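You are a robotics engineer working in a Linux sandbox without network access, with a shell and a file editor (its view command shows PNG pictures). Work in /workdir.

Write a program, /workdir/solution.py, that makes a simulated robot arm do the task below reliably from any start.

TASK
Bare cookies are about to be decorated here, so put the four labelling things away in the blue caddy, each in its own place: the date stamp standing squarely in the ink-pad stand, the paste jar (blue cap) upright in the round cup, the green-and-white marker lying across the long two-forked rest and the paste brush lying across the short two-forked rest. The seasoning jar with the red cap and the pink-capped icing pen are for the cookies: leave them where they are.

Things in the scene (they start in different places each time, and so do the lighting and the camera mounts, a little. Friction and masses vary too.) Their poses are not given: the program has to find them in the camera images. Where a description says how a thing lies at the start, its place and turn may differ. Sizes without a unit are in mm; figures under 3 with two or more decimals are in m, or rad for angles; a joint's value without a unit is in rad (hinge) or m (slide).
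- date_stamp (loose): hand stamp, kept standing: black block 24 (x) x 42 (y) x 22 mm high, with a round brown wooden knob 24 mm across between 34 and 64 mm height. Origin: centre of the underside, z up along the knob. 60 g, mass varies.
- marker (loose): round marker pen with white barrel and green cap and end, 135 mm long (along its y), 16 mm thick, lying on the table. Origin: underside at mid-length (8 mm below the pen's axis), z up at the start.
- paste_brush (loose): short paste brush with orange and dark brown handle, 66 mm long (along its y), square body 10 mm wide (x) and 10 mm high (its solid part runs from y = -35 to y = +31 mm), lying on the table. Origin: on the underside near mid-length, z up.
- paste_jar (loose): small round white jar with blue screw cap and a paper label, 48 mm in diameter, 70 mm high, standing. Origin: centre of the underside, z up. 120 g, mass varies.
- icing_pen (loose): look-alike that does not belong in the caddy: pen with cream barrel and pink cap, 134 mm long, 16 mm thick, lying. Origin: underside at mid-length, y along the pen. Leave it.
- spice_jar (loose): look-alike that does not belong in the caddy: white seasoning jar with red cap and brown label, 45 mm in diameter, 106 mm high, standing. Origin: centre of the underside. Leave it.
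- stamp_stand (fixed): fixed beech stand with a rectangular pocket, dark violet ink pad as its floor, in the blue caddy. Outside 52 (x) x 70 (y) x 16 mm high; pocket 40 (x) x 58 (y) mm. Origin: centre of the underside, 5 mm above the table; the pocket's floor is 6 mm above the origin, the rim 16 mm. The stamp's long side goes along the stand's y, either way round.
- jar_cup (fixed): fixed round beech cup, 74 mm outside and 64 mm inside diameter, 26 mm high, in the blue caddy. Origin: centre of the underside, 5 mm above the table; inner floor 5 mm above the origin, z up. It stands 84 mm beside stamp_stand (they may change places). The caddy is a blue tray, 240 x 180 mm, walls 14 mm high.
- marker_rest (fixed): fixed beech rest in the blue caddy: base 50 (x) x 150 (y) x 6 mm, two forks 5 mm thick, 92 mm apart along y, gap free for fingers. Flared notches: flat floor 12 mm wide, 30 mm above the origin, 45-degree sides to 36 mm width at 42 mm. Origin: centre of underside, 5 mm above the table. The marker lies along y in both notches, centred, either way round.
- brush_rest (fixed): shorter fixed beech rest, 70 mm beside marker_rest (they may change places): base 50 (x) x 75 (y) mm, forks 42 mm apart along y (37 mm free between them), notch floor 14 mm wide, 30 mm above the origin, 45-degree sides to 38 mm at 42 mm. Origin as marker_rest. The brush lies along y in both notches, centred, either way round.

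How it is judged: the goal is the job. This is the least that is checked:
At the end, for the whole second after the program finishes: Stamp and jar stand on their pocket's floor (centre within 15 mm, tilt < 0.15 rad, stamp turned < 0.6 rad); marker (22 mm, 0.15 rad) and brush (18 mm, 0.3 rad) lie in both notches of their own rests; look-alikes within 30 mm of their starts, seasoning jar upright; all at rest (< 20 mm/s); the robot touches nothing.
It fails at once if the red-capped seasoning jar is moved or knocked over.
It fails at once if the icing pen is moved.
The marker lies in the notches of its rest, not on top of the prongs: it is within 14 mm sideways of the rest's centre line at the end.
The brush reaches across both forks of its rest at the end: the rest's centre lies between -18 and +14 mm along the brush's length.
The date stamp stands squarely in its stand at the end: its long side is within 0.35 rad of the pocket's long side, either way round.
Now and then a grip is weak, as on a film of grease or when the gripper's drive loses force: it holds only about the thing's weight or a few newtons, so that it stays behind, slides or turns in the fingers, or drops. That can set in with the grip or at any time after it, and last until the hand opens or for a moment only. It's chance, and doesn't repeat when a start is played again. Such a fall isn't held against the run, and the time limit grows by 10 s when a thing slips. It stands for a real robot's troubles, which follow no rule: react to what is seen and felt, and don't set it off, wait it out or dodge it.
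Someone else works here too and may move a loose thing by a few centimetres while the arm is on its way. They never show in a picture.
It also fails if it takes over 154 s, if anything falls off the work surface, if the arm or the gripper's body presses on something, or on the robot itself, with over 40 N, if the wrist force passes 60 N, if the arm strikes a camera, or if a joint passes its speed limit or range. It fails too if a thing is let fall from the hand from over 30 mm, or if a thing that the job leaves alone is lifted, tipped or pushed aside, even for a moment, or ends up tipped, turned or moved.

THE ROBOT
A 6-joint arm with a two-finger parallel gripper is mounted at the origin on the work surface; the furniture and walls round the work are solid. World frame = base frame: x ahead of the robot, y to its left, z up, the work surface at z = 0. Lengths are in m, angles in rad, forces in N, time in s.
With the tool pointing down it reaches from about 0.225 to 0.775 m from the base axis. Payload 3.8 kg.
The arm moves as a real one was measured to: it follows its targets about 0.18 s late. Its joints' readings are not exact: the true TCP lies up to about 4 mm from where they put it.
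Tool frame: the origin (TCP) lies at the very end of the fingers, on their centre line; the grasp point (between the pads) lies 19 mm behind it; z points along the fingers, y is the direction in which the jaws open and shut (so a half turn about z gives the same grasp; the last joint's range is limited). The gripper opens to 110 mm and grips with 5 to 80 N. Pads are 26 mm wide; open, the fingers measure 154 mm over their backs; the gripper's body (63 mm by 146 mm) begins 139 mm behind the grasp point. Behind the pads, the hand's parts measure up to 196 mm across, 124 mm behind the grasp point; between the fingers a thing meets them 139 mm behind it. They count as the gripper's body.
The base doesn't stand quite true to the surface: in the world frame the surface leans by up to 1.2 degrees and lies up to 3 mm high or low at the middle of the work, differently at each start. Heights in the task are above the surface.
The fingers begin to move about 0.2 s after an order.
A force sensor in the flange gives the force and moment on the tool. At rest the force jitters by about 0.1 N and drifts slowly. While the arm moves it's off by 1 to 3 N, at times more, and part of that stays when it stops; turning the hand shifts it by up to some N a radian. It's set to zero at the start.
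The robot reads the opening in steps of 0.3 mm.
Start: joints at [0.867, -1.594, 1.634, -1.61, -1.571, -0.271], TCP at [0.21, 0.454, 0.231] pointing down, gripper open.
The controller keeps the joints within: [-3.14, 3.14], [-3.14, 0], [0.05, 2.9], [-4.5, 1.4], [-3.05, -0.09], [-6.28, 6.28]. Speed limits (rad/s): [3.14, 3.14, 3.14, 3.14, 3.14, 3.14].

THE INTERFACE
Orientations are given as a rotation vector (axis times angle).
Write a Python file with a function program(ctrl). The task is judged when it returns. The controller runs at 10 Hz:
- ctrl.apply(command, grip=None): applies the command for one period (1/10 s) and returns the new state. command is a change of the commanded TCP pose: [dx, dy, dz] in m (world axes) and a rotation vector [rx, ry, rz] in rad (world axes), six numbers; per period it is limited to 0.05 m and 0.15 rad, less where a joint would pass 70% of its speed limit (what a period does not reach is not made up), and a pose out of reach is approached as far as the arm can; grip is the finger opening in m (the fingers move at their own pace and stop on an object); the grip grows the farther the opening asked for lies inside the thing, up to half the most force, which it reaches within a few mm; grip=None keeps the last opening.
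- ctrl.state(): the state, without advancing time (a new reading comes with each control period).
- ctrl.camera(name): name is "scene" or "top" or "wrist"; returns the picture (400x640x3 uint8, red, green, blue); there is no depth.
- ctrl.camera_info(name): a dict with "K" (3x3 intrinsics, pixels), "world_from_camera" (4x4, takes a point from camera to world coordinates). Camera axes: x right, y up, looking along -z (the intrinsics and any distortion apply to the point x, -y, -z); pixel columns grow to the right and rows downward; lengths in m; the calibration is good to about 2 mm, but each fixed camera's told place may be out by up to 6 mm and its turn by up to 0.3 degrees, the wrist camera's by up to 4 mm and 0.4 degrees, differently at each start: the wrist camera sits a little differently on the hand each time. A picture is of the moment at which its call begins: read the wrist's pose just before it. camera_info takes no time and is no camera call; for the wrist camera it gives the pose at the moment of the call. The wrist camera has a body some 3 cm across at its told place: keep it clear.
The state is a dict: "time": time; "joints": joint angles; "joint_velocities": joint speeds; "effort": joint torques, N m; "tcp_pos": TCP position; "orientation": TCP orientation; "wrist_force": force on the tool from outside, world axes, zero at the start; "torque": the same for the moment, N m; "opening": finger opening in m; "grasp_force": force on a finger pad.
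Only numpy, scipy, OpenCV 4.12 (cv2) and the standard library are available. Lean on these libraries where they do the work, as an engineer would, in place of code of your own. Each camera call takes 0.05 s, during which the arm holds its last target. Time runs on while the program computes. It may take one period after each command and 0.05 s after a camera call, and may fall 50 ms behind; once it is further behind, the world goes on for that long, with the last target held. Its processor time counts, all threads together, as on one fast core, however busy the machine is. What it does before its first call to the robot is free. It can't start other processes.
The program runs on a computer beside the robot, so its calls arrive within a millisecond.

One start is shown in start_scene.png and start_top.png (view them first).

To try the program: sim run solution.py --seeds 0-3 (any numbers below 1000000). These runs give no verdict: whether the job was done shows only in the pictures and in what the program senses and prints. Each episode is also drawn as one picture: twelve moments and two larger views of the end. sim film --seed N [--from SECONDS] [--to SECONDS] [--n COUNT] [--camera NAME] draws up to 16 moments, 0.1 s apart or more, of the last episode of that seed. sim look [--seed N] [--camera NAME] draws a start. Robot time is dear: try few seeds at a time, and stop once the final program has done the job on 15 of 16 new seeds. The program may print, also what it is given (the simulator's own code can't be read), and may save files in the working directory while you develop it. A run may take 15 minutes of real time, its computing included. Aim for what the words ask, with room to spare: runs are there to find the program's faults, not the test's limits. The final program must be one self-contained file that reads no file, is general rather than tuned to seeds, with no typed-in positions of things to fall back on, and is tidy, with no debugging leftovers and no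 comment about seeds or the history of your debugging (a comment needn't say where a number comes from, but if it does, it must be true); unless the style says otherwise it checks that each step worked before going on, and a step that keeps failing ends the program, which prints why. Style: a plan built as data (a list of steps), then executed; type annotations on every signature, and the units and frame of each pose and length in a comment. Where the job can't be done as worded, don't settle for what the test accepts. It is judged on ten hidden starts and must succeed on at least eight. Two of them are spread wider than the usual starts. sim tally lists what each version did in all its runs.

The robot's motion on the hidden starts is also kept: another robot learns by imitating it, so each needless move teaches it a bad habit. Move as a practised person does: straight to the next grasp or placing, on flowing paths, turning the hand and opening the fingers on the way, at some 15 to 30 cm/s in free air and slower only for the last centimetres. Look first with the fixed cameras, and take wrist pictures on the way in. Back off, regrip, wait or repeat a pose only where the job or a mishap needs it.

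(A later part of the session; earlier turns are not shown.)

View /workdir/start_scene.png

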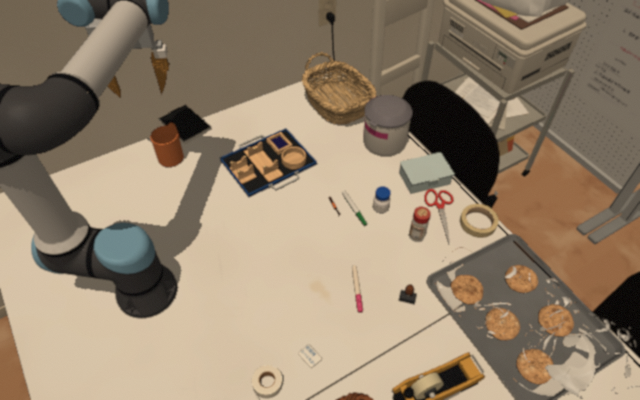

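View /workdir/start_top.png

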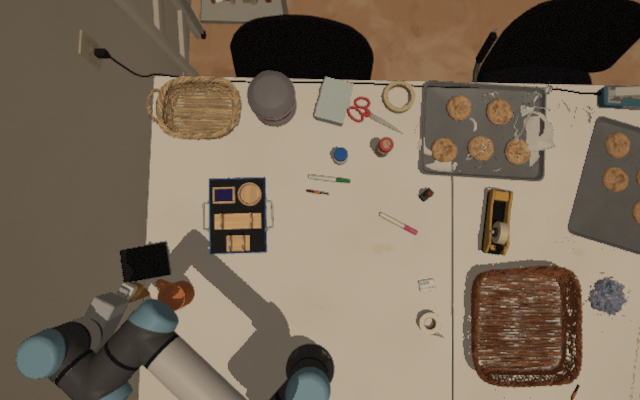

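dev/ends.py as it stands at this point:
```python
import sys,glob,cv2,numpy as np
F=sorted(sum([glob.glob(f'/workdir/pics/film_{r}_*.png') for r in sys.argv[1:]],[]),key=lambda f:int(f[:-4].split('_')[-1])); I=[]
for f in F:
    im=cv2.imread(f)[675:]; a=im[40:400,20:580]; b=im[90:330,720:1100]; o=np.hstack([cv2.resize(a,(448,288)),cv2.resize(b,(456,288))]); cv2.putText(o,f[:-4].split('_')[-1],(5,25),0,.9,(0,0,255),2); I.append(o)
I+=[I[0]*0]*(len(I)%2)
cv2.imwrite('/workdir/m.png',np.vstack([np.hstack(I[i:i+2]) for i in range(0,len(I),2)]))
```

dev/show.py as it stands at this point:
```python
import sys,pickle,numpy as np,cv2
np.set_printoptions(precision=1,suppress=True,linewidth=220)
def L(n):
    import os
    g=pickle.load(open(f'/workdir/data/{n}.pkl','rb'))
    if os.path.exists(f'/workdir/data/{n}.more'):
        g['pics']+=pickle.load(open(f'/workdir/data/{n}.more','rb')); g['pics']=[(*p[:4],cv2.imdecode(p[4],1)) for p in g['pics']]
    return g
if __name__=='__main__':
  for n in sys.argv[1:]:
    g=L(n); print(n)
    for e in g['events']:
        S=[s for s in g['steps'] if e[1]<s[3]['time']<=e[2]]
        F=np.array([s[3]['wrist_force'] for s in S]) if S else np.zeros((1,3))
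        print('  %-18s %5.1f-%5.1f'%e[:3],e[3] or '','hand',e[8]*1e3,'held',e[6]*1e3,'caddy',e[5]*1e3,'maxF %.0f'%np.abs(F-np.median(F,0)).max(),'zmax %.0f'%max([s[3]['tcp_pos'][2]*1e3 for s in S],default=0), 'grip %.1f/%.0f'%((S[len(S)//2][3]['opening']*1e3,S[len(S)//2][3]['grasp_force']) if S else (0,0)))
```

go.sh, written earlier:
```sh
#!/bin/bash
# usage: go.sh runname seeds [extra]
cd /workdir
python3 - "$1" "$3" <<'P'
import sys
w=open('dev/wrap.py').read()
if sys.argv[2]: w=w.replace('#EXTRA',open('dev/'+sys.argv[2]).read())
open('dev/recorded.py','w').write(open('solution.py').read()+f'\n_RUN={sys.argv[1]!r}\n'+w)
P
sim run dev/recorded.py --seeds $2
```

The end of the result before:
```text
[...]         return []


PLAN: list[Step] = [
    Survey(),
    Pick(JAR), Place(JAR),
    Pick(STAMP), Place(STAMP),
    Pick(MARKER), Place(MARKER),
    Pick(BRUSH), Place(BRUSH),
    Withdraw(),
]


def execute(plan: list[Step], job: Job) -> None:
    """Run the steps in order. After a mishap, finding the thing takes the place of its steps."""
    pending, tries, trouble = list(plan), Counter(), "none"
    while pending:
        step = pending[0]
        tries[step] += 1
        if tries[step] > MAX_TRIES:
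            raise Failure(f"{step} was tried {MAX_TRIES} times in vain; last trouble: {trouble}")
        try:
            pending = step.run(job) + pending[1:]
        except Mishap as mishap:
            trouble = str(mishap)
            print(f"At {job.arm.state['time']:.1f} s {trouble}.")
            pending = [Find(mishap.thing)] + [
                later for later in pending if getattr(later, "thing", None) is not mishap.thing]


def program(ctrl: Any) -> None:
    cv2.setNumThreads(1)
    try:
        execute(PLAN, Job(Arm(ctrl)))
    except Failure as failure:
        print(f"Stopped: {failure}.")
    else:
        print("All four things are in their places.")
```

```bash
cd /workdir && sim run solution.py --seeds 100-103
```

```text
seed 100: ran (33.5 s, 0.8 s of it while the program computed)
  peaks (forces smoothed over 0.04 s; joint_speed as a share of its limit): {'wrist_N': 2.37, 'joint_speed': 0.32}
  printed:
    All four things are in their places.
seed 101: ran (32.72 s, 0.47 s of it while the program computed)
  peaks (forces smoothed over 0.04 s; joint_speed as a share of its limit): {'wrist_N': 10.9, 'joint_speed': 0.46}
  printed:
    All four things are in their places.
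seed 102: ran (39.64 s, 0.39 s of it while the program computed)
  peaks (forces smoothed over 0.04 s; joint_speed as a share of its limit): {'wrist_N': 2.14, 'joint_speed': 0.49}; upsets: ['date_stamp was moved 26 mm at 13.3 s']
  printed:
    At 5.6 s the paste jar stayed behind in a weak grip.
    All four things are in their places.
seed 103: ran (33.93 s, 0.48 s of it while the program computed)
  peaks (forces smoothed over 0.04 s; joint_speed as a share of its limit): {'wrist_N': 2.16, 'joint_speed': 0.49}; upsets: ['date_stamp was moved 18 mm at 10.1 s']
  printed:
    All four things are in their places.
seed 100 drawn, picture: /workdir/pics/film_57_100.png
seed 101 drawn, picture: /workdir/pics/film_57_101.png
seed 102 drawn, picture: /workdir/pics/film_57_102.png
seed 103 drawn, picture: /workdir/pics/film_57_103.png
4 run
```

```bash
cd /workdir/dev && python3 ends.py 57
```

View /workdir/m.png

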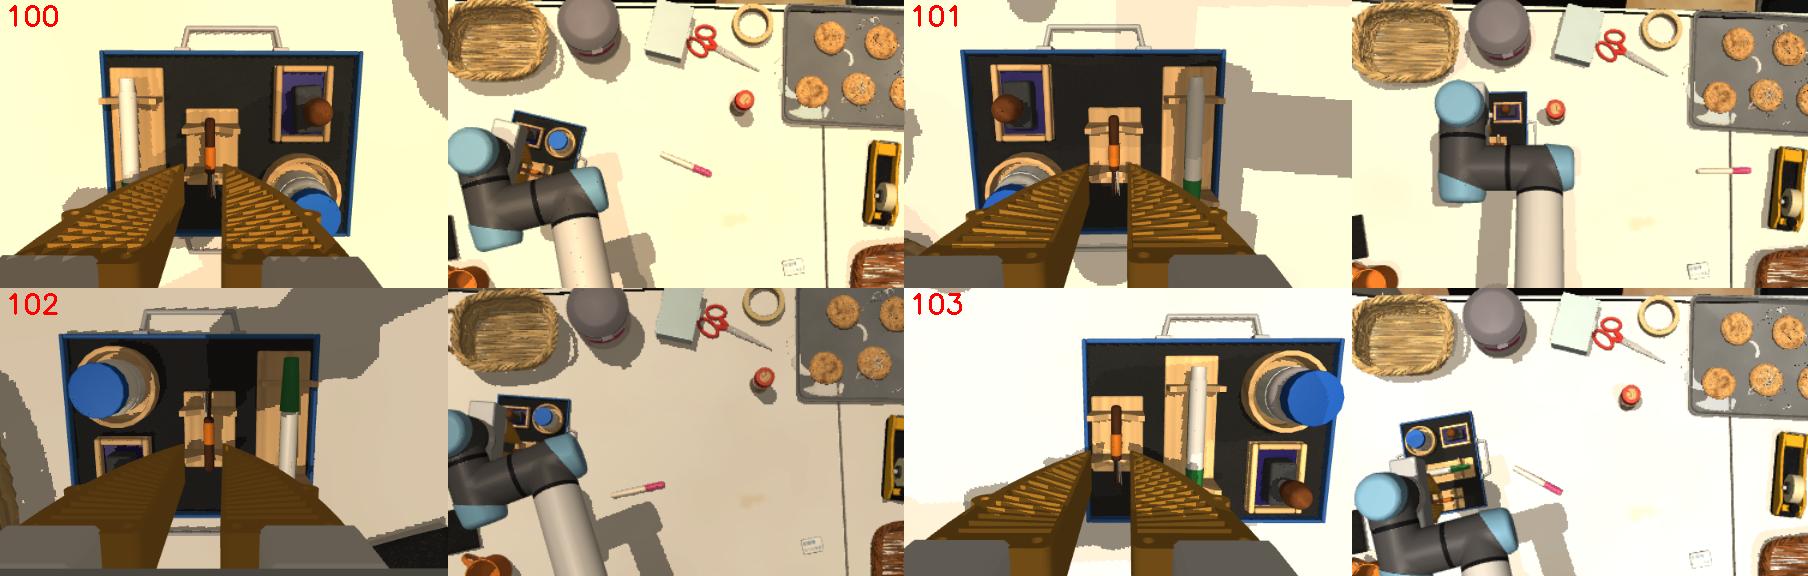

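```bash
cd /workdir && sim run solution.py --seeds 104-107
```

```text
seed 104: ran (33.57 s, 0.57 s of it while the program computed)
  peaks (forces smoothed over 0.04 s; joint_speed as a share of its limit): {'wrist_N': 15.36, 'joint_speed': 0.55}
  printed:
    All four things are in their places.
seed 105: ran (33.18 s, 0.53 s of it while the program computed)
  peaks (forces smoothed over 0.04 s; joint_speed as a share of its limit): {'wrist_N': 2.52, 'joint_speed': 0.46}; upsets: ['date_stamp was moved 29 mm at 3.4 s']
  printed:
    All four things are in their places.
seed 106: ran (40.59 s, 0.54 s of it while the program computed)
  peaks (forces smoothed over 0.04 s; joint_speed as a share of its limit): {'wrist_N': 8.17, 'joint_speed': 0.48}
  printed:
    At 29.6 s the paste brush was not gripped.
    All four things are in their places.
seed 107: ran (34.29 s, 0.49 s of it while the program computed)
  peaks (forces smoothed over 0.04 s; joint_speed as a share of its limit): {'wrist_N': 2.3, 'joint_speed': 0.2}
  printed:
    All four things are in their places.
seed 104 drawn, picture: /workdir/pics/film_61_104.png
seed 105 drawn, picture: /workdir/pics/film_61_105.png
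seed 106 drawn, picture: /workdir/pics/film_61_106.png
seed 107 drawn, picture: /workdir/pics/film_61_107.png
4 run
```

```bash
cd /workdir/dev && python3 ends.py 61; cd ..; sim film --seed 106 --from 26.5 --to 34 --n 16 --camera wrist
```

View /workdir/m.png

```text
picture: /workdir/pics/part_2_106.png
```

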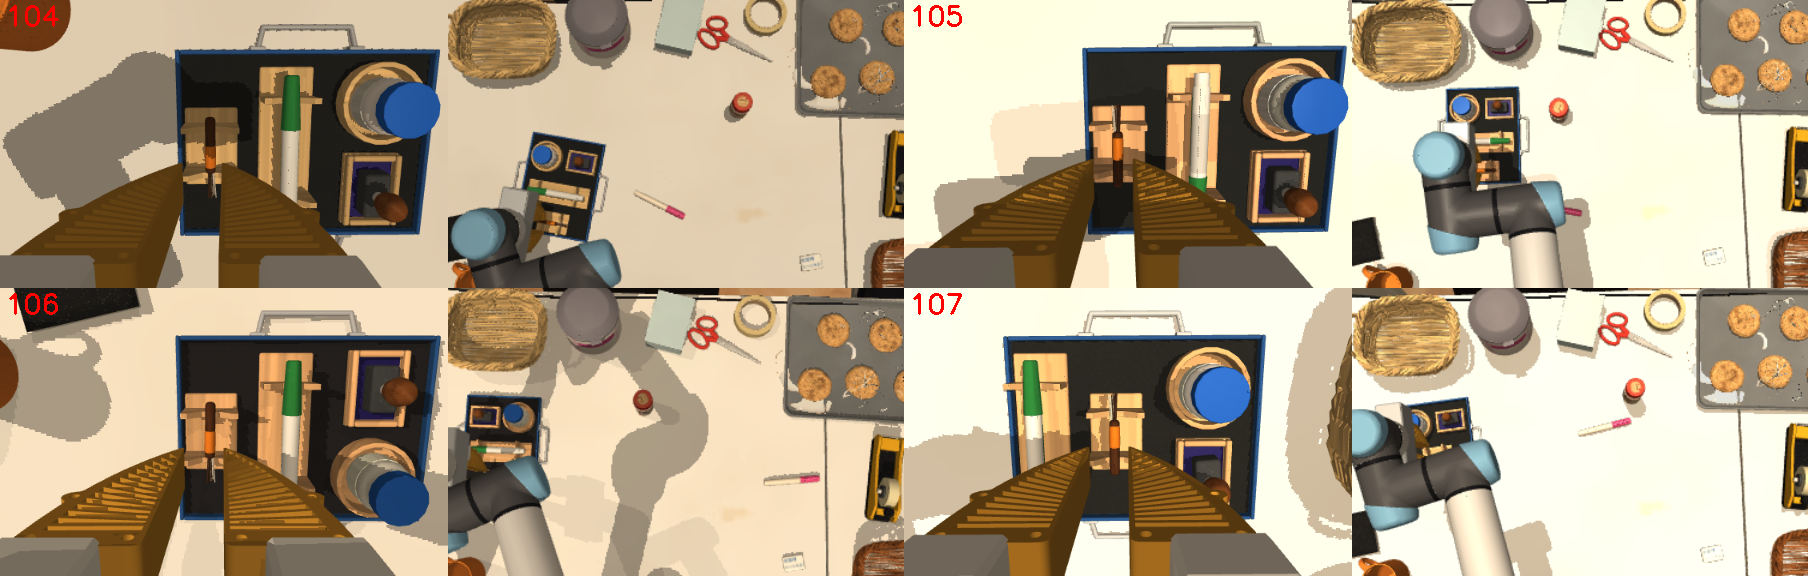

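View /workdir/pics/part_2_106.png

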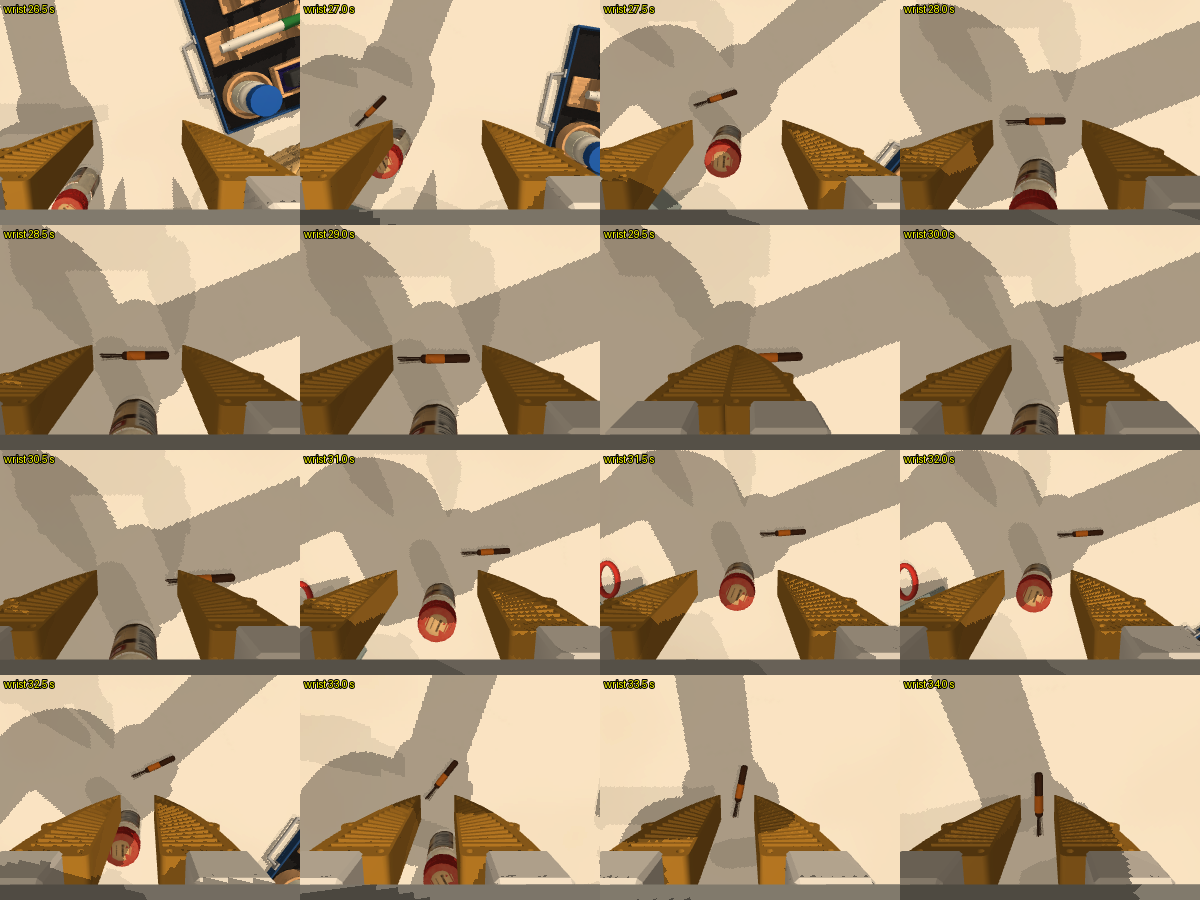

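```bash
cd /workdir; sim film --seed 106 --from 28.8 --to 29.6 --n 9 --camera wrist; sim film --seed 106 --from 28.9 --to 29.5 --n 4 --camera scene; cat dev/go.sh; cat dev/t23.py; ls dev | head -100
```

```text
picture: /workdir/pics/part_3_106.png
picture: /workdir/pics/part_4_106.png
#!/bin/bash
# usage: go.sh runname seeds [extra]
cd /workdir
python3 - "$1" "$3" <<'P'
import sys
w=open('dev/wrap.py').read()
if sys.argv[2]: w=w.replace('#EXTRA',open('dev/'+sys.argv[2]).read())
open('dev/recorded.py','w').write(open('solution.py').read()+f'\n_RUN={sys.argv[1]!r}\n'+w)
P
sim run dev/recorded.py --seeds $2
from t5 import *
np.set_printoptions(precision=1)
n,tag,t0,t1=sys.argv[1],sys.argv[2],float(sys.argv[3]),float(sys.argv[4]); g=L(n); th=[t for t in THINGS if t.name in tag][0]
m=th.fallen.model if len(sys.argv)>5 else th.upright.model
prev=[e for e in g['events'] if e[2]<=t0+.1][-1]; est=roughly(prev[4][th.name]); print(est.pose*1e3); I=[]
for sh,s,im in shots(g,tag):
    if not t0<=s['time']<=t1: continue
    r=observe(sh,m,est.loosened(.0015,.0007,.02),.09); q=fit(sh,m,roughly(r.estimate.pose,.003,.03,.05))
    print('%.2f'%s['time'],s['tcp_pos']*1e3,r.estimate.pose*1e3,'sz %.1f agree %.2f view %.2f'%(np.sqrt(r.estimate.covariance[2,2])*1e3,r.agreement,r.in_view),'free z %.1f'%(q.estimate.pose[2]*1e3))
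    if r.agreement>.4: est=r.estimate
    I.append(draw(sh,im,m,r.estimate.pose,sh.pixels(transform(r.estimate.pose,m.patches[0].points).mean(0)),70))
I=I[:20]; I+=[I[0]*0]*(-len(I)%4)
save('../m.png',np.vstack([np.hstack(I[i:i+4]) for i in range(0,len(I),4)]))
e20.py
e21.py
e22.py
e23.py
e24.py
ed.py
ends.py
extra_drop.py
extra_touch.py
go.sh
p1.py
peaks.py
pics
pics.py
plot.py
probe0.py
probe1.py
recorded.py
reg.py
reg2.py
salvage.py
show.py
sol_v11.py
sol_v7.py
sol_v9.py
t1.py
t10.py
t11.py
t12.py
t13.py
t14.py
t15.py
t16.py
t17.py
t18.py
t19.py
t2.py
t20.py
t21.py
t22.py
t23.py
t24.py
t25.py
t26.py
t27.py
t28.py
t29.py
t3.py
t30.py
t31.py
t32.py
t33.py
t34.py
t4.py
t5.py
t6.py
t7.py
t8.py
t9.py
tr.py
util.py
wrap.py
```

View /workdir/pics/part_3_106.png

```bash
cd /workdir; cat dev/wrap.py; ls logs* dev/log* 2>/dev/null | head -80; cat dev/t5.py; cat dev/tr.py; cat dev/util.py | head -40
```

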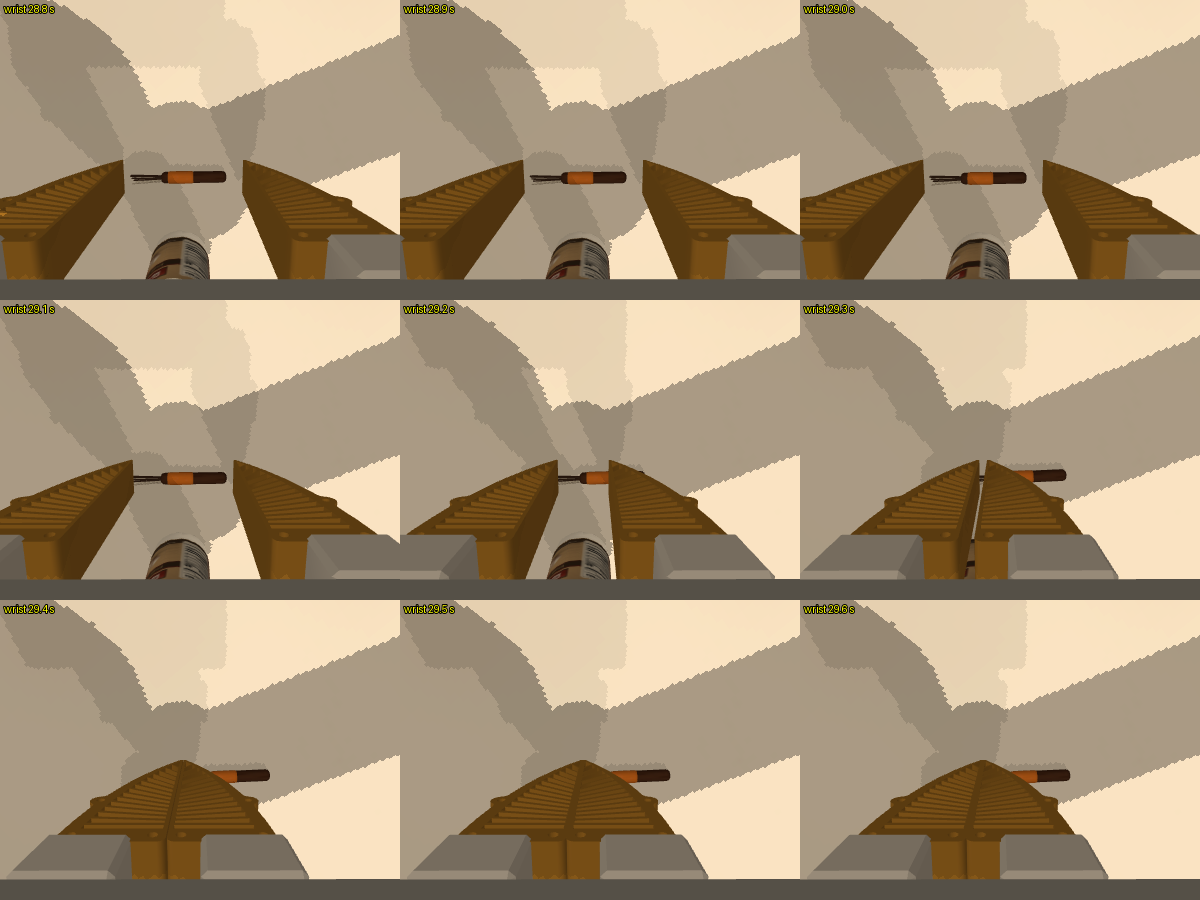

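```text

# ---- development recorder
import pickle as _pk, os as _os, traceback as _tb, time as _time
_orig=program
_LOG=dict(steps=[],pics=[],events=[],touch=[])
class _Rec:
    def __init__(s,c): s.c=c; s.tag=''
    def state(s): return s.c.state()
    def apply(s,cmd,grip=None):
        cmd,grip=_hook(s,cmd,grip)
        st=s.c.apply(cmd,grip); _LOG['steps'].append((s.tag,np.array(cmd),grip,st)); return st
    def camera_info(s,n): return s.c.camera_info(n)
    def camera(s,n):
        st=s.c.state(); i=s.c.camera_info(n); im=s.c.camera(n); _LOG['pics'].append((s.tag,n,st,i,im)); return im
def _hook(rec,cmd,grip): return cmd,grip
def _wrap(cls):
    run=cls.run
    def r(self,job):
        tag=cls.__name__+' '+(self.thing.name if hasattr(self,'thing') else '')
        job.arm.ctrl.tag=tag; t0=job.arm.state['time']; err=None
        try: return run(self,job)
        except Exception as e: err=str(e); raise
        finally:
            _LOG['events'].append((tag,t0,job.arm.state['time'],err,{t.name:e.pose for t,e in job.poses.items()},job.caddy.pose,np.array(job.held),LAYOUTS.index(job.layout),job.arm.pose,job.arm.blank.camera))
    cls.run=r
for _n in ('Survey','Pick','Place','Withdraw','Find','StandUp'):
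    if _n in globals(): _wrap(globals()[_n])
#EXTRA
def program(ctrl):
    try: _orig(_Rec(ctrl))
    except Exception: print(_tb.format_exc()); 
    finally:
        c=_LOG['pics'][0][3]['world_from_camera'][:3,3]
        name='%s_%04d'%(_RUN,int(abs(c[0]*1e7))%10000)
        _LOG['pics']=[(*p[:4],cv2.imencode('.png',p[4])[1]) for p in _LOG['pics']]; _pk.dump(_LOG['pics'][100:],open(f'/workdir/data/{name}.more','wb')); _LOG['pics']=_LOG['pics'][:100]
        _pk.dump(_LOG,open(f'/workdir/data/{name}.pkl','wb')); print('log',name)
from t3 import *
from show import L
np.set_printoptions(precision=1)
def shots(g,tag):
    mount=g['events'][0][9]; out=[]
    for t,n,s,i,im in g['pics']:
        if t==tag and n=='wrist':
            a=Arm(C(dict(state=s,wrist=im,wrist_info=i))); a.target[:3]=g['pics'][0][2]['tcp_pos']+sum(x[1][:3] for x in g['steps'] if x[3]['time']<=s['time']+1e-3); a.target[3]+=2*sum([x[1][5] for x in g['steps'] if x[3]['time']<=s['time']+1e-3][-1:]); a.blank=Shot(np.zeros((400,640,3),np.float32),i["K"],mount); out.append(((lambda q:q[0].moved(q[1]))(a.hand_shot()),s,im))
    return out
def draw(sh,im,m,p,c,h):
    f=find_edges(sh,m.edges,p,3)
    f_=400/(2*h); A=np.array([[f_,0,200-c[0]*f_],[0,f_,200-c[1]*f_]]); o=cv2.warpAffine(np.where(np.isnan(sh.rgb),im*.7+(60,0,60),im).clip(0,255).astype(np.uint8),A,(400,400),flags=cv2.INTER_CUBIC)
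    for u,v,w in zip(f.pixels,sh.pixels(transform(p,f.points)),f.weights):
        cv2.circle(o,tuple((A@np.r_[v,1]).round().astype(int)),1,(0,255,255),-1)
        if w: cv2.circle(o,tuple((A@np.r_[u,1]).round().astype(int)),1,(255,0,0),-1)
    return o
if __name__=='__main__':
  I=[]
  for n in sys.argv[1:]:
    g=L(n); print(n,[(t[0],round(t[2]*1e3,1)) for t in g['touch']]); lay=LAYOUTS[g['events'][0][7]]; cad=g['events'][-1][5]
    for e in g['events']:
        if e[0].startswith('Pick'):
            th=[t for t in THINGS if t.name in e[0]][0]; p=e[4][th.name]; m=th.upright.model
        elif e[0].startswith('Place'): m=lay.model;p=cad
        else: continue
        print(e[0],p*1e3)
        for k,(sh,s,im) in enumerate(shots(g,e[0])):
            r=fit(sh,m,roughly(p,.003,.02,.05))
            print('    %.2f'%s['time'],s['tcp_pos']*1e3,(r.estimate.pose-p*(1,1,0,1))*1e3,'sz %.1f view %.2f agree %.2f'%(np.sqrt(r.estimate.covariance[2,2])*1e3,r.in_view,r.agreement))
            if k==3:
                c=sh.pixels(transform(p,m.patches[0].points.mean(0)[None])[0]) if 'Pick' in e[0] else np.array([320,200])
                I.append(draw(sh,im,m,r.estimate.pose,c,70 if 'Pick' in e[0] else 260))
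  I+=[I[0]*0]*(-len(I)%4)
  save('../m.png',np.vstack([np.hstack(I[i:i+4]) for i in range(0,len(I),4)]))
from show import *
g=L(sys.argv[1]); t0,t1=map(float,sys.argv[2:4])
for t,c,gr,s in g['steps']:
    if t0<=s['time']<=t1: print('%.2f %-18s'%(s['time'],t),c*1e3,gr,s['tcp_pos']*1e3,s['wrist_force'],'%.1f %.1f'%(s['opening']*1e3,s['grasp_force']))
import numpy as np, cv2, pickle
def proj(info,P):
    T=info['world_from_camera'];K=info['K']
    c=(np.asarray(P)-T[:3,3])@T[:3,:3]
    return np.stack([K[0,0]*c[...,0]/-c[...,2]+K[0,2],K[1,1]*c[...,1]/c[...,2]+K[1,2]],-1)
def ortho(img,info,x0,x1,y0,y1,res,z=0):
    xs=np.arange(x1,x0,-res);ys=np.arange(y1,y0,-res)
    X,Y=np.meshgrid(xs,ys,indexing='ij')
    uv=proj(info,np.stack([X,Y,np.full_like(X,z)],-1)).astype(np.float32)
    return cv2.remap(img,uv[...,0],uv[...,1],cv2.INTER_CUBIC)
def load(k): return pickle.load(open(f'/workdir/data/start_{k}.pkl','rb'))
def save(n,img): cv2.imwrite(n,img[...,::-1])
```

```bash
cd /workdir; dev/go.sh endon 106; ls -t data/*.pkl | head -12
```

```text
seed 106: ran (41.24 s, 0.89 s of it while the program computed)
  peaks (forces smoothed over 0.04 s; joint_speed as a share of its limit): {'wrist_N': 11.0, 'joint_speed': 0.49}
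  printed:
    At 29.8 s the paste brush was not gripped.
    All four things are in their places.
    log endon_7705
seed 106 drawn, picture: /workdir/pics/film_62_106.png
1 run
data/endon_7705.pkl
data/k_6396.pkl
data/j_8778.pkl
data/j_2293.pkl
data/j_7023.pkl
data/start_619.pkl
data/start_618.pkl
data/start_617.pkl
data/start_616.pkl
data/start_615.pkl
data/start_614.pkl
data/start_613.pkl
```

```bash
cd /workdir/dev; python3 show.py endon_7705; python3 tr.py endon_7705 28.2 30.2; python3 t23.py endon_7705 'Pick paste brush' 26 36
```

View /workdir/m.png

```text
endon_7705
  Survey               0.0-  0.0  hand [ 209.7  453.9  231.1 1138.    -0. ] held [0. 0. 0. 0.] caddy [534.2 344.8   1.  -15.4] maxF 0 zmax 0 grip 0.0/0
  Pick paste jar       0.0-  5.5  hand [ 561.7 -245.8   28.7 1792.5    0. ] held [    0.      0.    -30.1 -3141.6] caddy [534.2 344.8   1.  -15.4] maxF 2 zmax 231 grip 71.9/0
  Place paste jar      5.5-  9.6  hand [ 600.2  303.5   45.8 2447.    -0.1] held [    0.      0.    -30.1 -3141.6] caddy [533.9 347.6   1.4 -28.2] maxF 2 zmax 158 grip 43.3/40
  Pick date stamp      9.6- 13.8  hand [ 558.7 -130.9   18.   957.2   -0.1] held [  0.1   0.  -15.1   0. ] caddy [533.9 347.6   1.4 -28.2] maxF 2 zmax 146 grip 48.0/0
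  Place date stamp    13.8- 18.0  hand [ 601.8  387.3   34.3 1546.2    0. ] held [  0.1   0.  -15.1   0. ] caddy [533.2 347.3   2.2 -25.8] maxF 11 zmax 143 grip 18.1/45
  Pick marker         18.0- 21.6  hand [515.3  71.5   6.  293.4  -0.5] held [-0.2  0.  -2.8 -0. ] caddy [533.2 347.3   2.2 -25.8] maxF 5 zmax 135 grip 40.0/0
  Place marker        21.6- 24.8  hand [ 516.7  346.8   45.  1543.5    0. ] held [-0.2  0.  -2.8 -0. ] caddy [534.2 346.4   1.7 -27.1] maxF 3 zmax 111 grip 10.8/37
  Pick paste brush    24.8- 29.8 the paste brush was not gripped hand [ 588.4  -51.2    5.4 4021.1    0.7] held [-0.2  0.  -2.8 -0. ] caddy [534.2 346.4   1.7 -27.1] maxF 7 zmax 158 grip 90.0/0
  Find paste brush    29.8- 31.8  hand [ 613.2  -20.1  150.  4021.2    0. ] held [-0.2  0.  -2.8 -0. ] caddy [534.2 346.4   1.7 -27.1] maxF 3 zmax 150 grip 81.0/0
  Pick paste brush    31.8- 35.2  hand [ 529.9   -3.     2.9 2514.5    0. ] held [ 0.   0.  -2.6  0. ] caddy [534.2 346.4   1.7 -27.1] maxF 3 zmax 150 grip 33.9/0
  Place paste brush   35.2- 38.5  hand [ 446.8  347.6   44.2 1543.5    0. ] held [ 0.   0.  -2.6  0. ] caddy [534.2 345.4   2.5 -27.5] maxF 2 zmax 112 grip 1.0/40
  Withdraw            38.5- 39.5  hand [ 447.   347.7  132.3 1543.5   -0.3] held [ 0.   0.  -2.6  0. ] caddy [534.2 345.4   2.5 -27.5] maxF 1 zmax 132 grip 24.9/0
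28.27 Pick paste brush   [ 0.   0.  -7.9  0.   0.   0. ] 0.09 [588.1 -50.7  39.4] [ 0.1 -4.2  0. ] 90.0 0.0
28.38 Pick paste brush   [ 0.   0.  -5.8  0.   0.   0. ] 0.09 [588.1 -50.8  30.2] [-0.5 -4.5 -0.8] 90.0 0.0
28.52 Pick paste brush   [-0.2 -0.1 -4.   0.   0.  -1.8] 0.09 [588.1 -50.8  20.8] [-0.4 -5.1  0.7] 90.0 0.0
28.62 Pick paste brush   [-0.1 -0.1 -3.3  0.   0.  -0.7] 0.09 [588.  -50.9  16.7] [ 0.1 -4.5  0.4] 90.0 0.0
28.73 Pick paste brush   [-0.  -0.  -2.5  0.   0.  -0.3] 0.09 [587.8 -50.9  13.1] [ 0.  -3.4  0.6] 90.0 0.0
28.88 Pick paste brush   [-0.   0.1 -2.2  0.   0.   0.4] None [587.7 -51.    9.2] [-0.2 -4.3  0.3] 90.0 0.0
28.98 Pick paste brush   [-0.   0.  -1.2  0.   0.   0.2] None [587.7 -50.9   7.3] [ 0.3 -4.5  0.1] 90.0 0.0
29.07 Pick paste brush   [0. 0. 0. 0. 0. 0.] 0.0 [587.7 -50.9   5.8] [-0.3 -4.   0.5] 90.0 0.0
29.18 Pick paste brush   [0. 0. 0. 0. 0. 0.] 0.0 [587.7 -50.9   5.1] [ 0.4 -3.7  0.3] 90.0 0.0
29.27 Pick paste brush   [0. 0. 0. 0. 0. 0.] 0.0 [587.7 -50.9   4.8] [-0.5 -3.7  0.5] 64.2 1.6
29.38 Pick paste brush   [0. 0. 0. 0. 0. 0.] 0.0 [588.4 -51.2   5.4] [ 1.6 -5.   7.5] 24.9 8.6
29.48 Pick paste brush   [0. 0. 0. 0. 0. 0.] 0.0 [588.4 -51.2   5.5] [ 1.2 -5.2  7.3] 3.4 8.7
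29.57 Pick paste brush   [0. 0. 0. 0. 0. 0.] 0.0 [588.4 -51.2   5.5] [ 1.1 -4.9  7. ] 0.7 8.7
29.68 Pick paste brush   [0. 0. 0. 0. 0. 0.] 0.0 [588.4 -51.2   5.4] [ 1.3 -5.2  7.3] 0.3 8.7
29.77 Pick paste brush   [0. 0. 0. 0. 0. 0.] 0.0 [588.4 -51.2   5.4] [ 1.1 -5.2  7.1] 0.3 8.7
29.88 Find paste brush   [0. 0. 0. 0. 0. 0.] 0.081 [588.1 -51.    5.1] [ 0.5 -4.6  3.7] 0.3 1.9
29.98 Find paste brush   [0. 0. 0. 0. 0. 0.] 0.081 [588.1 -51.    5.1] [ 0.7 -4.8  3.8] 0.3 2.0
30.07 Find paste brush   [0. 0. 0. 0. 0. 0.] 0.081 [588.1 -51.    5. ] [ 0.7 -4.8  3.7] 26.5 1.5
30.18 Find paste brush   [0. 0. 0. 0. 0. 0.] 0.081 [588. -51.   5.] [ 0.5 -4.5  3.8] 65.9 1.5
[ 588.8  -53.    -0.  2477.9]
26.98 [563.7  88.  158. ] [ 587.6  -51.6    0.  2446. ] sz 4.8 agree 0.97 view 0.73 free z 0.7
27.32 [571.9  39.4 157.8] [ 587.9  -51.2    0.6 2449.1] sz 4.2 agree 1.00 view 1.00 free z 1.6
27.68 [581.9 -14.9 140.4] [ 588.   -50.9    1.1 2453. ] sz 3.5 agree 1.00 view 1.00 free z 1.9
28.02 [587.9 -47.8  75.5] [ 588.1  -50.8    1.9 2452.6] sz 2.0 agree 1.00 view 1.00 free z 1.8
28.38 [588.1 -50.8  30.2] [ 587.7  -51.     2.6 2449.6] sz 1.0 agree 0.89 view 1.00 free z 2.1
28.73 [587.8 -50.9  13.1] [ 587.7  -50.8    2.1 2450.5] sz 0.6 agree 0.89 view 1.00 free z 1.2
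31.98 [612.9 -20.  149.9] [ 531.1   -4.6    1.1 2504.4] sz 1.5 agree 1.00 view 1.00 free z -0.5
32.33 [593.  -16.2 144.9] [ 530.8   -4.8    1.  2505. ] sz 1.6 agree 1.00 view 1.00 free z -0.2
32.67 [564.8 -10.9 136.2] [ 530.3   -4.9    0.9 2505.7] sz 1.7 agree 1.00 view 1.00 free z 1.1
33.02 [547.5  -7.8 121.4] [ 530.    -4.7    0.9 2505.7] sz 1.7 agree 1.00 view 1.00 free z 1.0
33.38 [537.4  -6.  101. ] [ 529.8   -4.4    0.9 2504.9] sz 1.8 agree 1.00 view 1.00 free z 1.8
33.73 [531.9  -4.9  70.9] [ 529.6   -3.9    0.9 2504.4] sz 1.6 agree 1.00 view 1.00 free z 0.8
34.08 [530.   -4.2  30.6] [ 529.8   -3.2    0.7 2509.2] sz 1.0 agree 1.00 view 1.00 free z 0.9
34.42 [529.9  -3.5  11.9] [ 529.9   -3.     0.5 2514.8] sz 0.7 agree 1.00 view 1.00 free z 0.4
```

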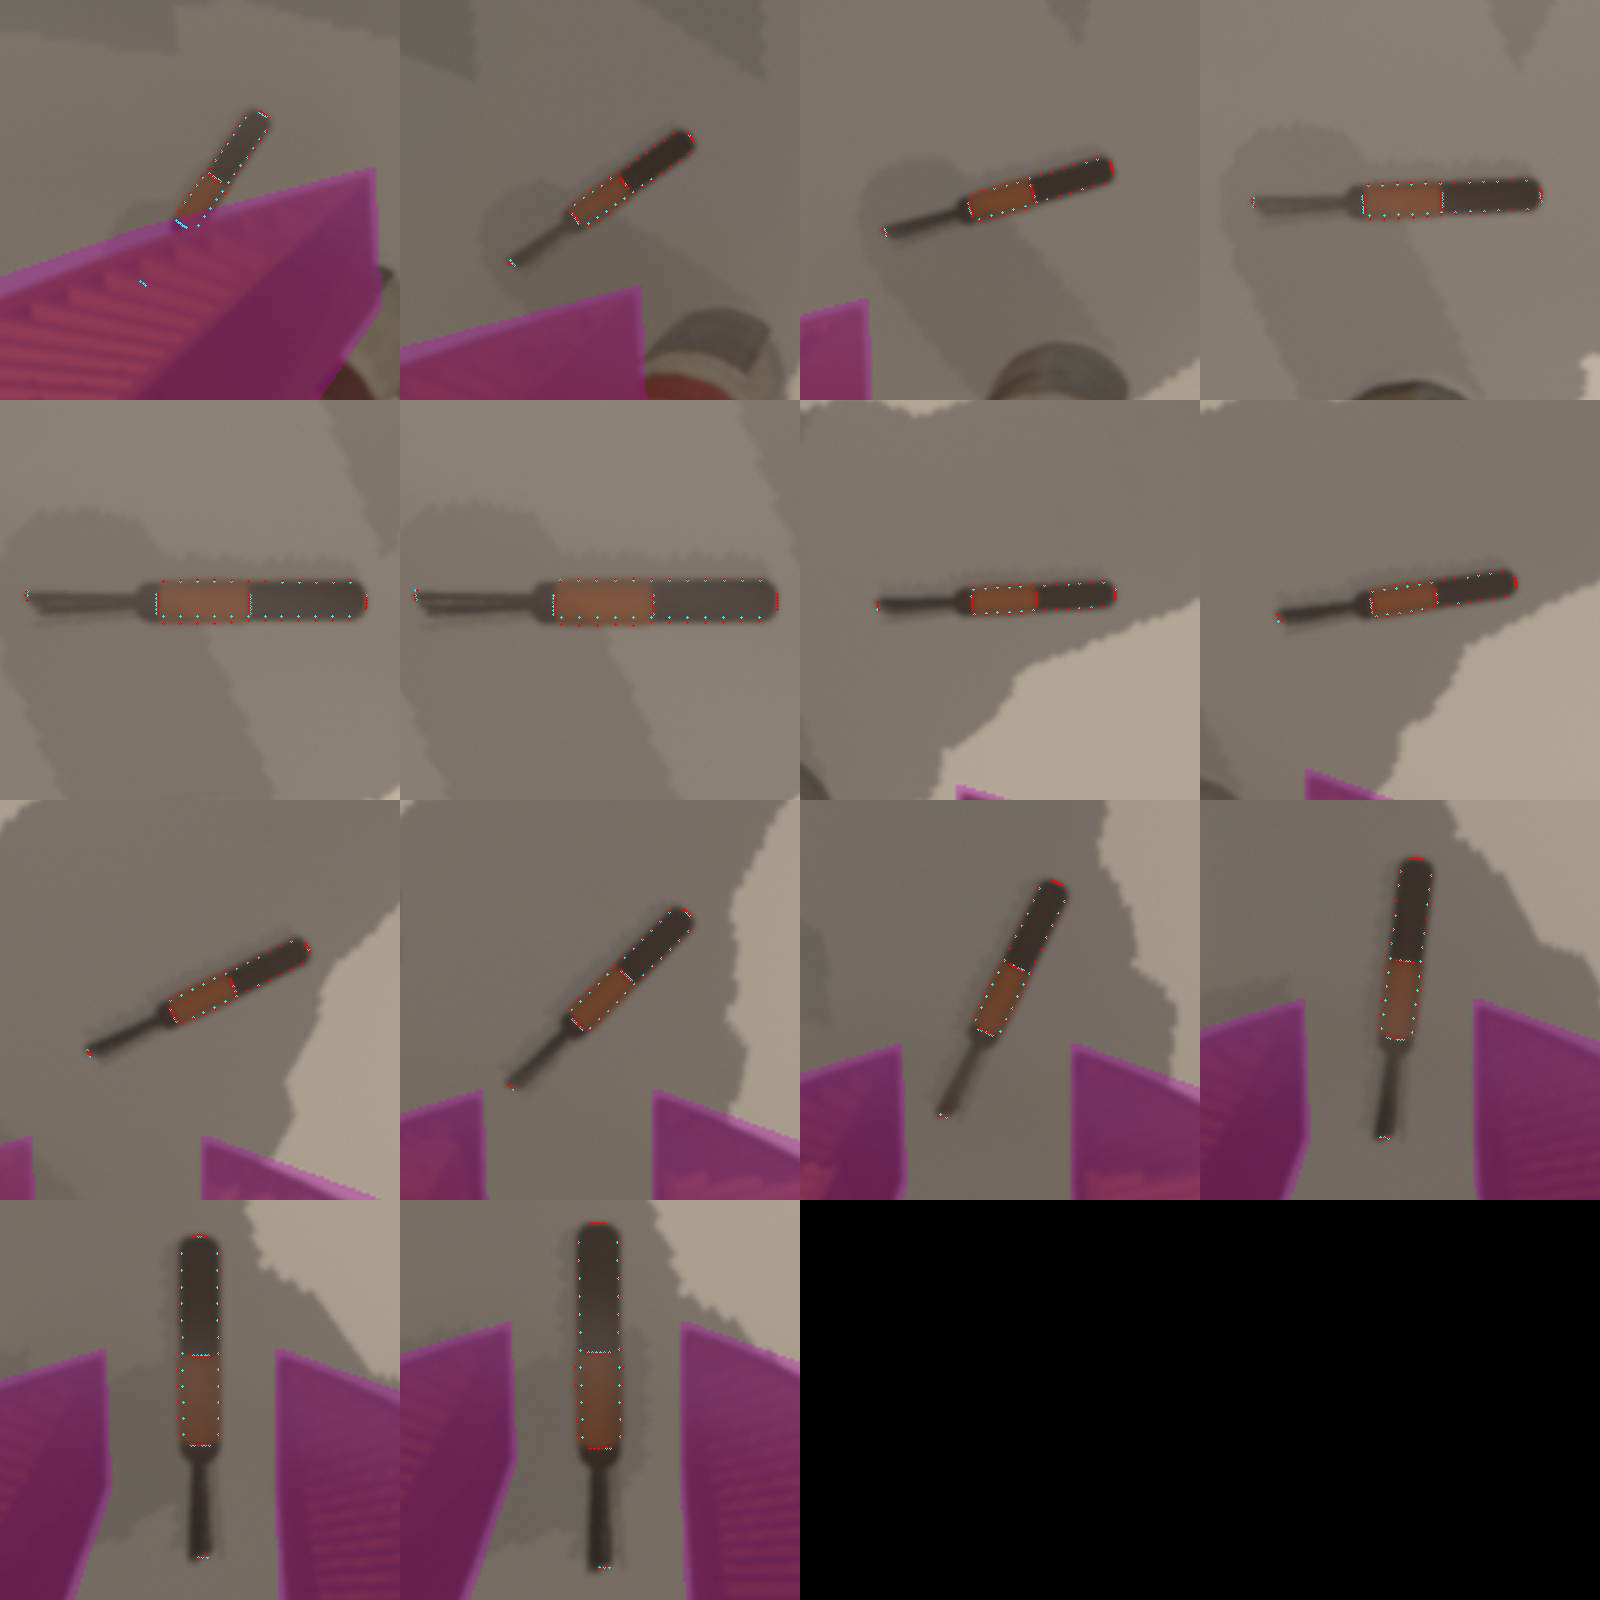

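```bash
cd /workdir/dev; cat show.py; python3 tr.py endon_7705 34.4 36.2; cat > t35.py <<'E'
from show import *
import glob,os
for f in sorted(glob.glob('/workdir/data/*.pkl'),key=os.path.getmtime):
    n=os.path.basename(f)[:-4]
    if n.startswith('start') or n.startswith('probe'): continue
    try: g=L(n)
    except Exception as e: continue
    if not isinstance(g,dict) or 'events' not in g: continue
    for e in g['events']:
        if e[0]=='Pick paste brush':
            S=[s for t,c,gr,s in g['steps'] if e[2]-0.45<=s['time']<=e[2]+0.75]
            print(n,e[3] or '', 'z %.1f'%(e[8][2]*1e3-e[4]['paste brush'][2]*1e3),' '.join('%.1f/%.0f'%(s['opening']*1e3,s['grasp_force']) for s in S))
E
python3 t35.py
```

```text
import sys,pickle,numpy as np,cv2
np.set_printoptions(precision=1,suppress=True,linewidth=220)
def L(n):
    import os
    g=pickle.load(open(f'/workdir/data/{n}.pkl','rb'))
    if os.path.exists(f'/workdir/data/{n}.more'):
        g['pics']+=pickle.load(open(f'/workdir/data/{n}.more','rb')); g['pics']=[(*p[:4],cv2.imdecode(p[4],1)) for p in g['pics']]
    return g
if __name__=='__main__':
  for n in sys.argv[1:]:
    g=L(n); print(n)
    for e in g['events']:
        S=[s for s in g['steps'] if e[1]<s[3]['time']<=e[2]]
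        F=np.array([s[3]['wrist_force'] for s in S]) if S else np.zeros((1,3))
        print('  %-18s %5.1f-%5.1f'%e[:3],e[3] or '','hand',e[8]*1e3,'held',e[6]*1e3,'caddy',e[5]*1e3,'maxF %.0f'%np.abs(F-np.median(F,0)).max(),'zmax %.0f'%max([s[3]['tcp_pos'][2]*1e3 for s in S],default=0), 'grip %.1f/%.0f'%((S[len(S)//2][3]['opening']*1e3,S[len(S)//2][3]['grasp_force']) if S else (0,0)))
34.42 Pick paste brush   [ 0.   0.1 -3.   0.   0.   0.5] 0.034 [529.9  -3.5  11.9] [-2.  -1.8  0.2] 33.9 0.0
34.58 Pick paste brush   [ 0.   0.2 -2.1  0.   0.   3.4] None [529.8  -3.3   7.4] [-1.9 -2.1  0.7] 33.9 0.0
34.67 Pick paste brush   [ 0.   0.1 -1.1  0.   0.   1.4] None [529.9  -3.2   5.4] [-2.1 -2.5  0.5] 33.9 0.0
34.77 Pick paste brush   [0.  0.  0.  0.  0.  0.5] None [529.9  -3.1   3.9] [-2.4 -2.   0.3] 33.9 0.0
34.88 Pick paste brush   [0. 0. 0. 0. 0. 0.] 0.0 [529.9  -3.    3.2] [-2.1 -1.8  0.6] 33.9 0.0
34.98 Pick paste brush   [0. 0. 0. 0. 0. 0.] 0.0 [529.9  -3.    3. ] [-2.1 -1.6  0.5] 33.9 0.0
35.08 Pick paste brush   [0. 0. 0. 0. 0. 0.] 0.0 [529.9  -3.    2.9] [-2.3 -2.1  0.7] 10.1 0.0
35.17 Pick paste brush   [0. 0. 0. 0. 0. 0.] 0.0 [529.9  -3.    2.9] [-2.5 -2.1  0.6] 2.0 38.1
35.27 Place paste brush  [0.  0.  4.6 0.  0.  0. ] None [529.8  -3.    3.1] [-2.5 -2.2  0.1] 1.0 40.0
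35.38 Place paste brush  [ 0.   0.  11.4  0.   0.   0. ] None [529.8  -2.9   5.8] [-2.5 -2.  -0.2] 1.0 40.0
35.48 Place paste brush  [-0.2  0.9 16.8  0.   0.  -0.8] None [529.7  -2.9  13.3] [-1.3 -2.6  0. ] 1.0 40.0
35.58 Place paste brush  [ -2.2   9.5  15.2   0.    0.  -10. ] None [529.7  -2.   25.8] [-1.6 -2.2  0.1] 1.0 40.0
35.67 Place paste brush  [ -4.8  20.1  13.7   0.    0.  -30.9] None [528.6   3.7  40.3] [-1.  -2.9 -0.5] 1.0 40.0
35.77 Place paste brush  [ -6.   25.2  10.5   0.    0.  -55.1] None [525.7  17.3  54.4] [-1.2 -2.5  0.4] 1.0 40.0
35.88 Place paste brush  [ -6.2  26.2   7.8   0.    0.  -72.9] None [521.1  37.7  66.5] [-1.6 -2.9  0.2] 1.0 40.0
35.98 Place paste brush  [ -6.3  26.6   6.2   0.    0.  -86.5] None [515.6  61.7  76.3] [-2.9 -1.4  0.8] 1.0 40.0
36.08 Place paste brush  [ -6.3  26.8   5.1   0.    0.  -96. ] None [509.5  87.4  83.9] [-1.4 -2.6  0.6] 1.0 40.0
36.17 Place paste brush  [  -6.4   26.9    4.4    0.     0.  -101.4] None [503.3 113.8  90.1] [-2.  -2.7  0.2] 1.0 40.0
a_2552  z -2.9 33.9/0 33.9/0 33.9/0 10.1/0 3.4/40 3.4/40 3.4/40 3.4/40 3.4/40 3.4/40 3.4/40 3.4/40
a_8223  z 3.8 33.9/0 33.9/0 33.9/0 10.1/0 6.4/40 6.4/40 6.4/40 6.4/40 6.4/40 6.4/40 6.4/40 6.4/40
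a_2962  z 5.1 33.9/0 33.9/0 33.9/0 10.1/0 3.7/40 3.7/40 3.7/40 3.7/40 3.7/40 3.7/40 3.7/40 3.7/40
b_8355  z 2.8 33.9/0 33.9/0 33.9/0 10.1/0 3.4/40 3.4/40 3.4/40 3.4/40 3.4/40 3.4/40 3.4/40 3.4/40
b_6011  z -0.5 33.9/0 33.9/0 33.9/0 10.1/0 3.4/40 4.0/30 7.1/9 7.4/9 7.4/9 7.4/9 7.4/9 7.4/9
b_9764  z 5.0 33.9/0 33.9/0 33.9/0 10.1/0 3.7/40 3.4/40 3.4/40 3.4/40 3.4/40 3.4/40 3.4/40 3.4/40
b_8257  z 4.7 33.9/0 33.9/0 33.9/0 10.1/0 6.4/40 6.4/40 6.4/40 6.4/40 6.4/40 6.4/40 6.4/40 6.4/40
c_7928  z 2.5 33.9/0 33.9/0 33.9/0 10.1/0 3.0/40 3.0/40 3.0/40 3.0/40 3.0/40 3.0/40 3.0/40 3.0/40
c_9502  z 2.6 33.9/0 33.9/0 33.9/0 10.1/0 3.0/40 3.0/40 6.4/15 6.4/15 6.4/15 6.4/15 6.4/15 6.4/15
c_8257  z 2.6 33.9/0 33.9/0 33.9/0 10.1/0 6.4/40 6.4/40 6.4/40 6.4/40 6.4/40 6.4/40 6.4/40 6.4/40
c_4721  z 2.6 33.9/0 33.9/0 33.9/0 10.1/0 6.4/40 6.4/40 6.4/40 6.4/40 6.4/40 6.4/40 6.4/40 6.4/40
c_0030  z 2.6 33.9/0 33.9/0 33.9/0 10.1/0 6.4/40 6.4/40 6.4/40 6.4/40 6.4/40 6.4/40 6.4/40 6.4/40
c_9286  z 2.5 33.9/0 33.9/0 33.9/0 10.1/0 6.4/40 6.4/40 6.4/40 6.4/40 6.4/40 6.4/40 6.4/40 6.4/40
e_1891  z 2.6 25.9/0 25.9/0 25.9/0 25.9/0 6.0/23 3.4/40 5.7/17 8.4/4 8.4/4 8.4/4 8.4/4 8.4/4
e_1284  z 2.6 33.9/0 33.9/0 33.9/0 10.1/0 5.7/40 5.7/40 5.7/40 5.7/40 5.7/40 5.7/40 5.7/40 5.7/40
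e_2260  z 2.4 33.9/0 33.9/0 33.9/0 10.1/0 3.0/40 3.0/40 3.0/40 3.0/40 3.0/40 3.0/40 3.0/40 3.0/40
f_9391  z 2.6 33.9/0 33.9/0 33.9/0 10.1/0 3.7/40 3.7/40 3.7/40 3.7/40 3.7/40 3.7/40 3.7/40 3.7/40
f_9391  z 21.1 25.9/1 25.9/1 25.9/4 25.9/33
g_1364  z 2.5 33.9/0 33.9/0 33.9/0 10.1/0 6.4/40 6.4/40 6.4/40 6.4/40 6.4/40 6.4/40 6.4/40 6.4/40
g_8808  z 2.5 33.9/0 33.9/0 33.9/0 10.1/0 3.0/40 3.0/40 3.0/40 3.0/40 3.0/40 3.0/40 3.0/40 3.0/40
g_8712  z 2.6 90.0/0 90.0/0 90.0/0 64.2/2 58.8/41 58.8/41 58.8/41 58.8/41 58.8/41 58.8/41 58.8/41 58.8/41
j_7023  z 2.5 90.0/0 90.0/0 90.0/0 64.2/3 61.2/40 61.2/40 61.2/40 61.2/40 61.2/40 61.2/40 61.2/40 61.2/40
j_2293  z 2.5 90.0/0 90.0/0 90.0/0 64.2/3 60.5/40 60.5/40 60.5/40 60.5/40 60.5/40 60.5/40 60.5/40 60.5/40
j_8778  z 2.6 33.9/0 33.9/0 33.9/0 10.1/0 6.0/40 6.0/40 6.0/40 6.0/40 6.0/40 6.0/40 6.0/40 6.0/40
k_6396  z 2.6 33.9/0 33.9/0 33.9/0 10.1/0 2.0/37 1.0/40 1.0/40 1.0/40 1.0/40 1.0/40 1.0/40 1.0/40
k_6396  z 2.6 33.9/0 33.9/0 33.9/0 10.1/0 2.0/39 1.3/40 1.3/40 1.3/40 1.3/40 1.3/40 1.3/40 1.3/40
endon_7705 the paste brush was not gripped z 3.3 24.9/9 3.4/9 0.7/9 0.3/9 0.3/9 0.3/2 0.3/2 26.5/2 65.9/2 79.3/2 81.0/1 81.0/0
endon_7705  z 2.6 33.9/0 33.9/0 33.9/0 10.1/0 2.0/38 1.0/40 1.0/40 1.0/40 1.0/40 1.0/40 1.0/40 1.0/40
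```

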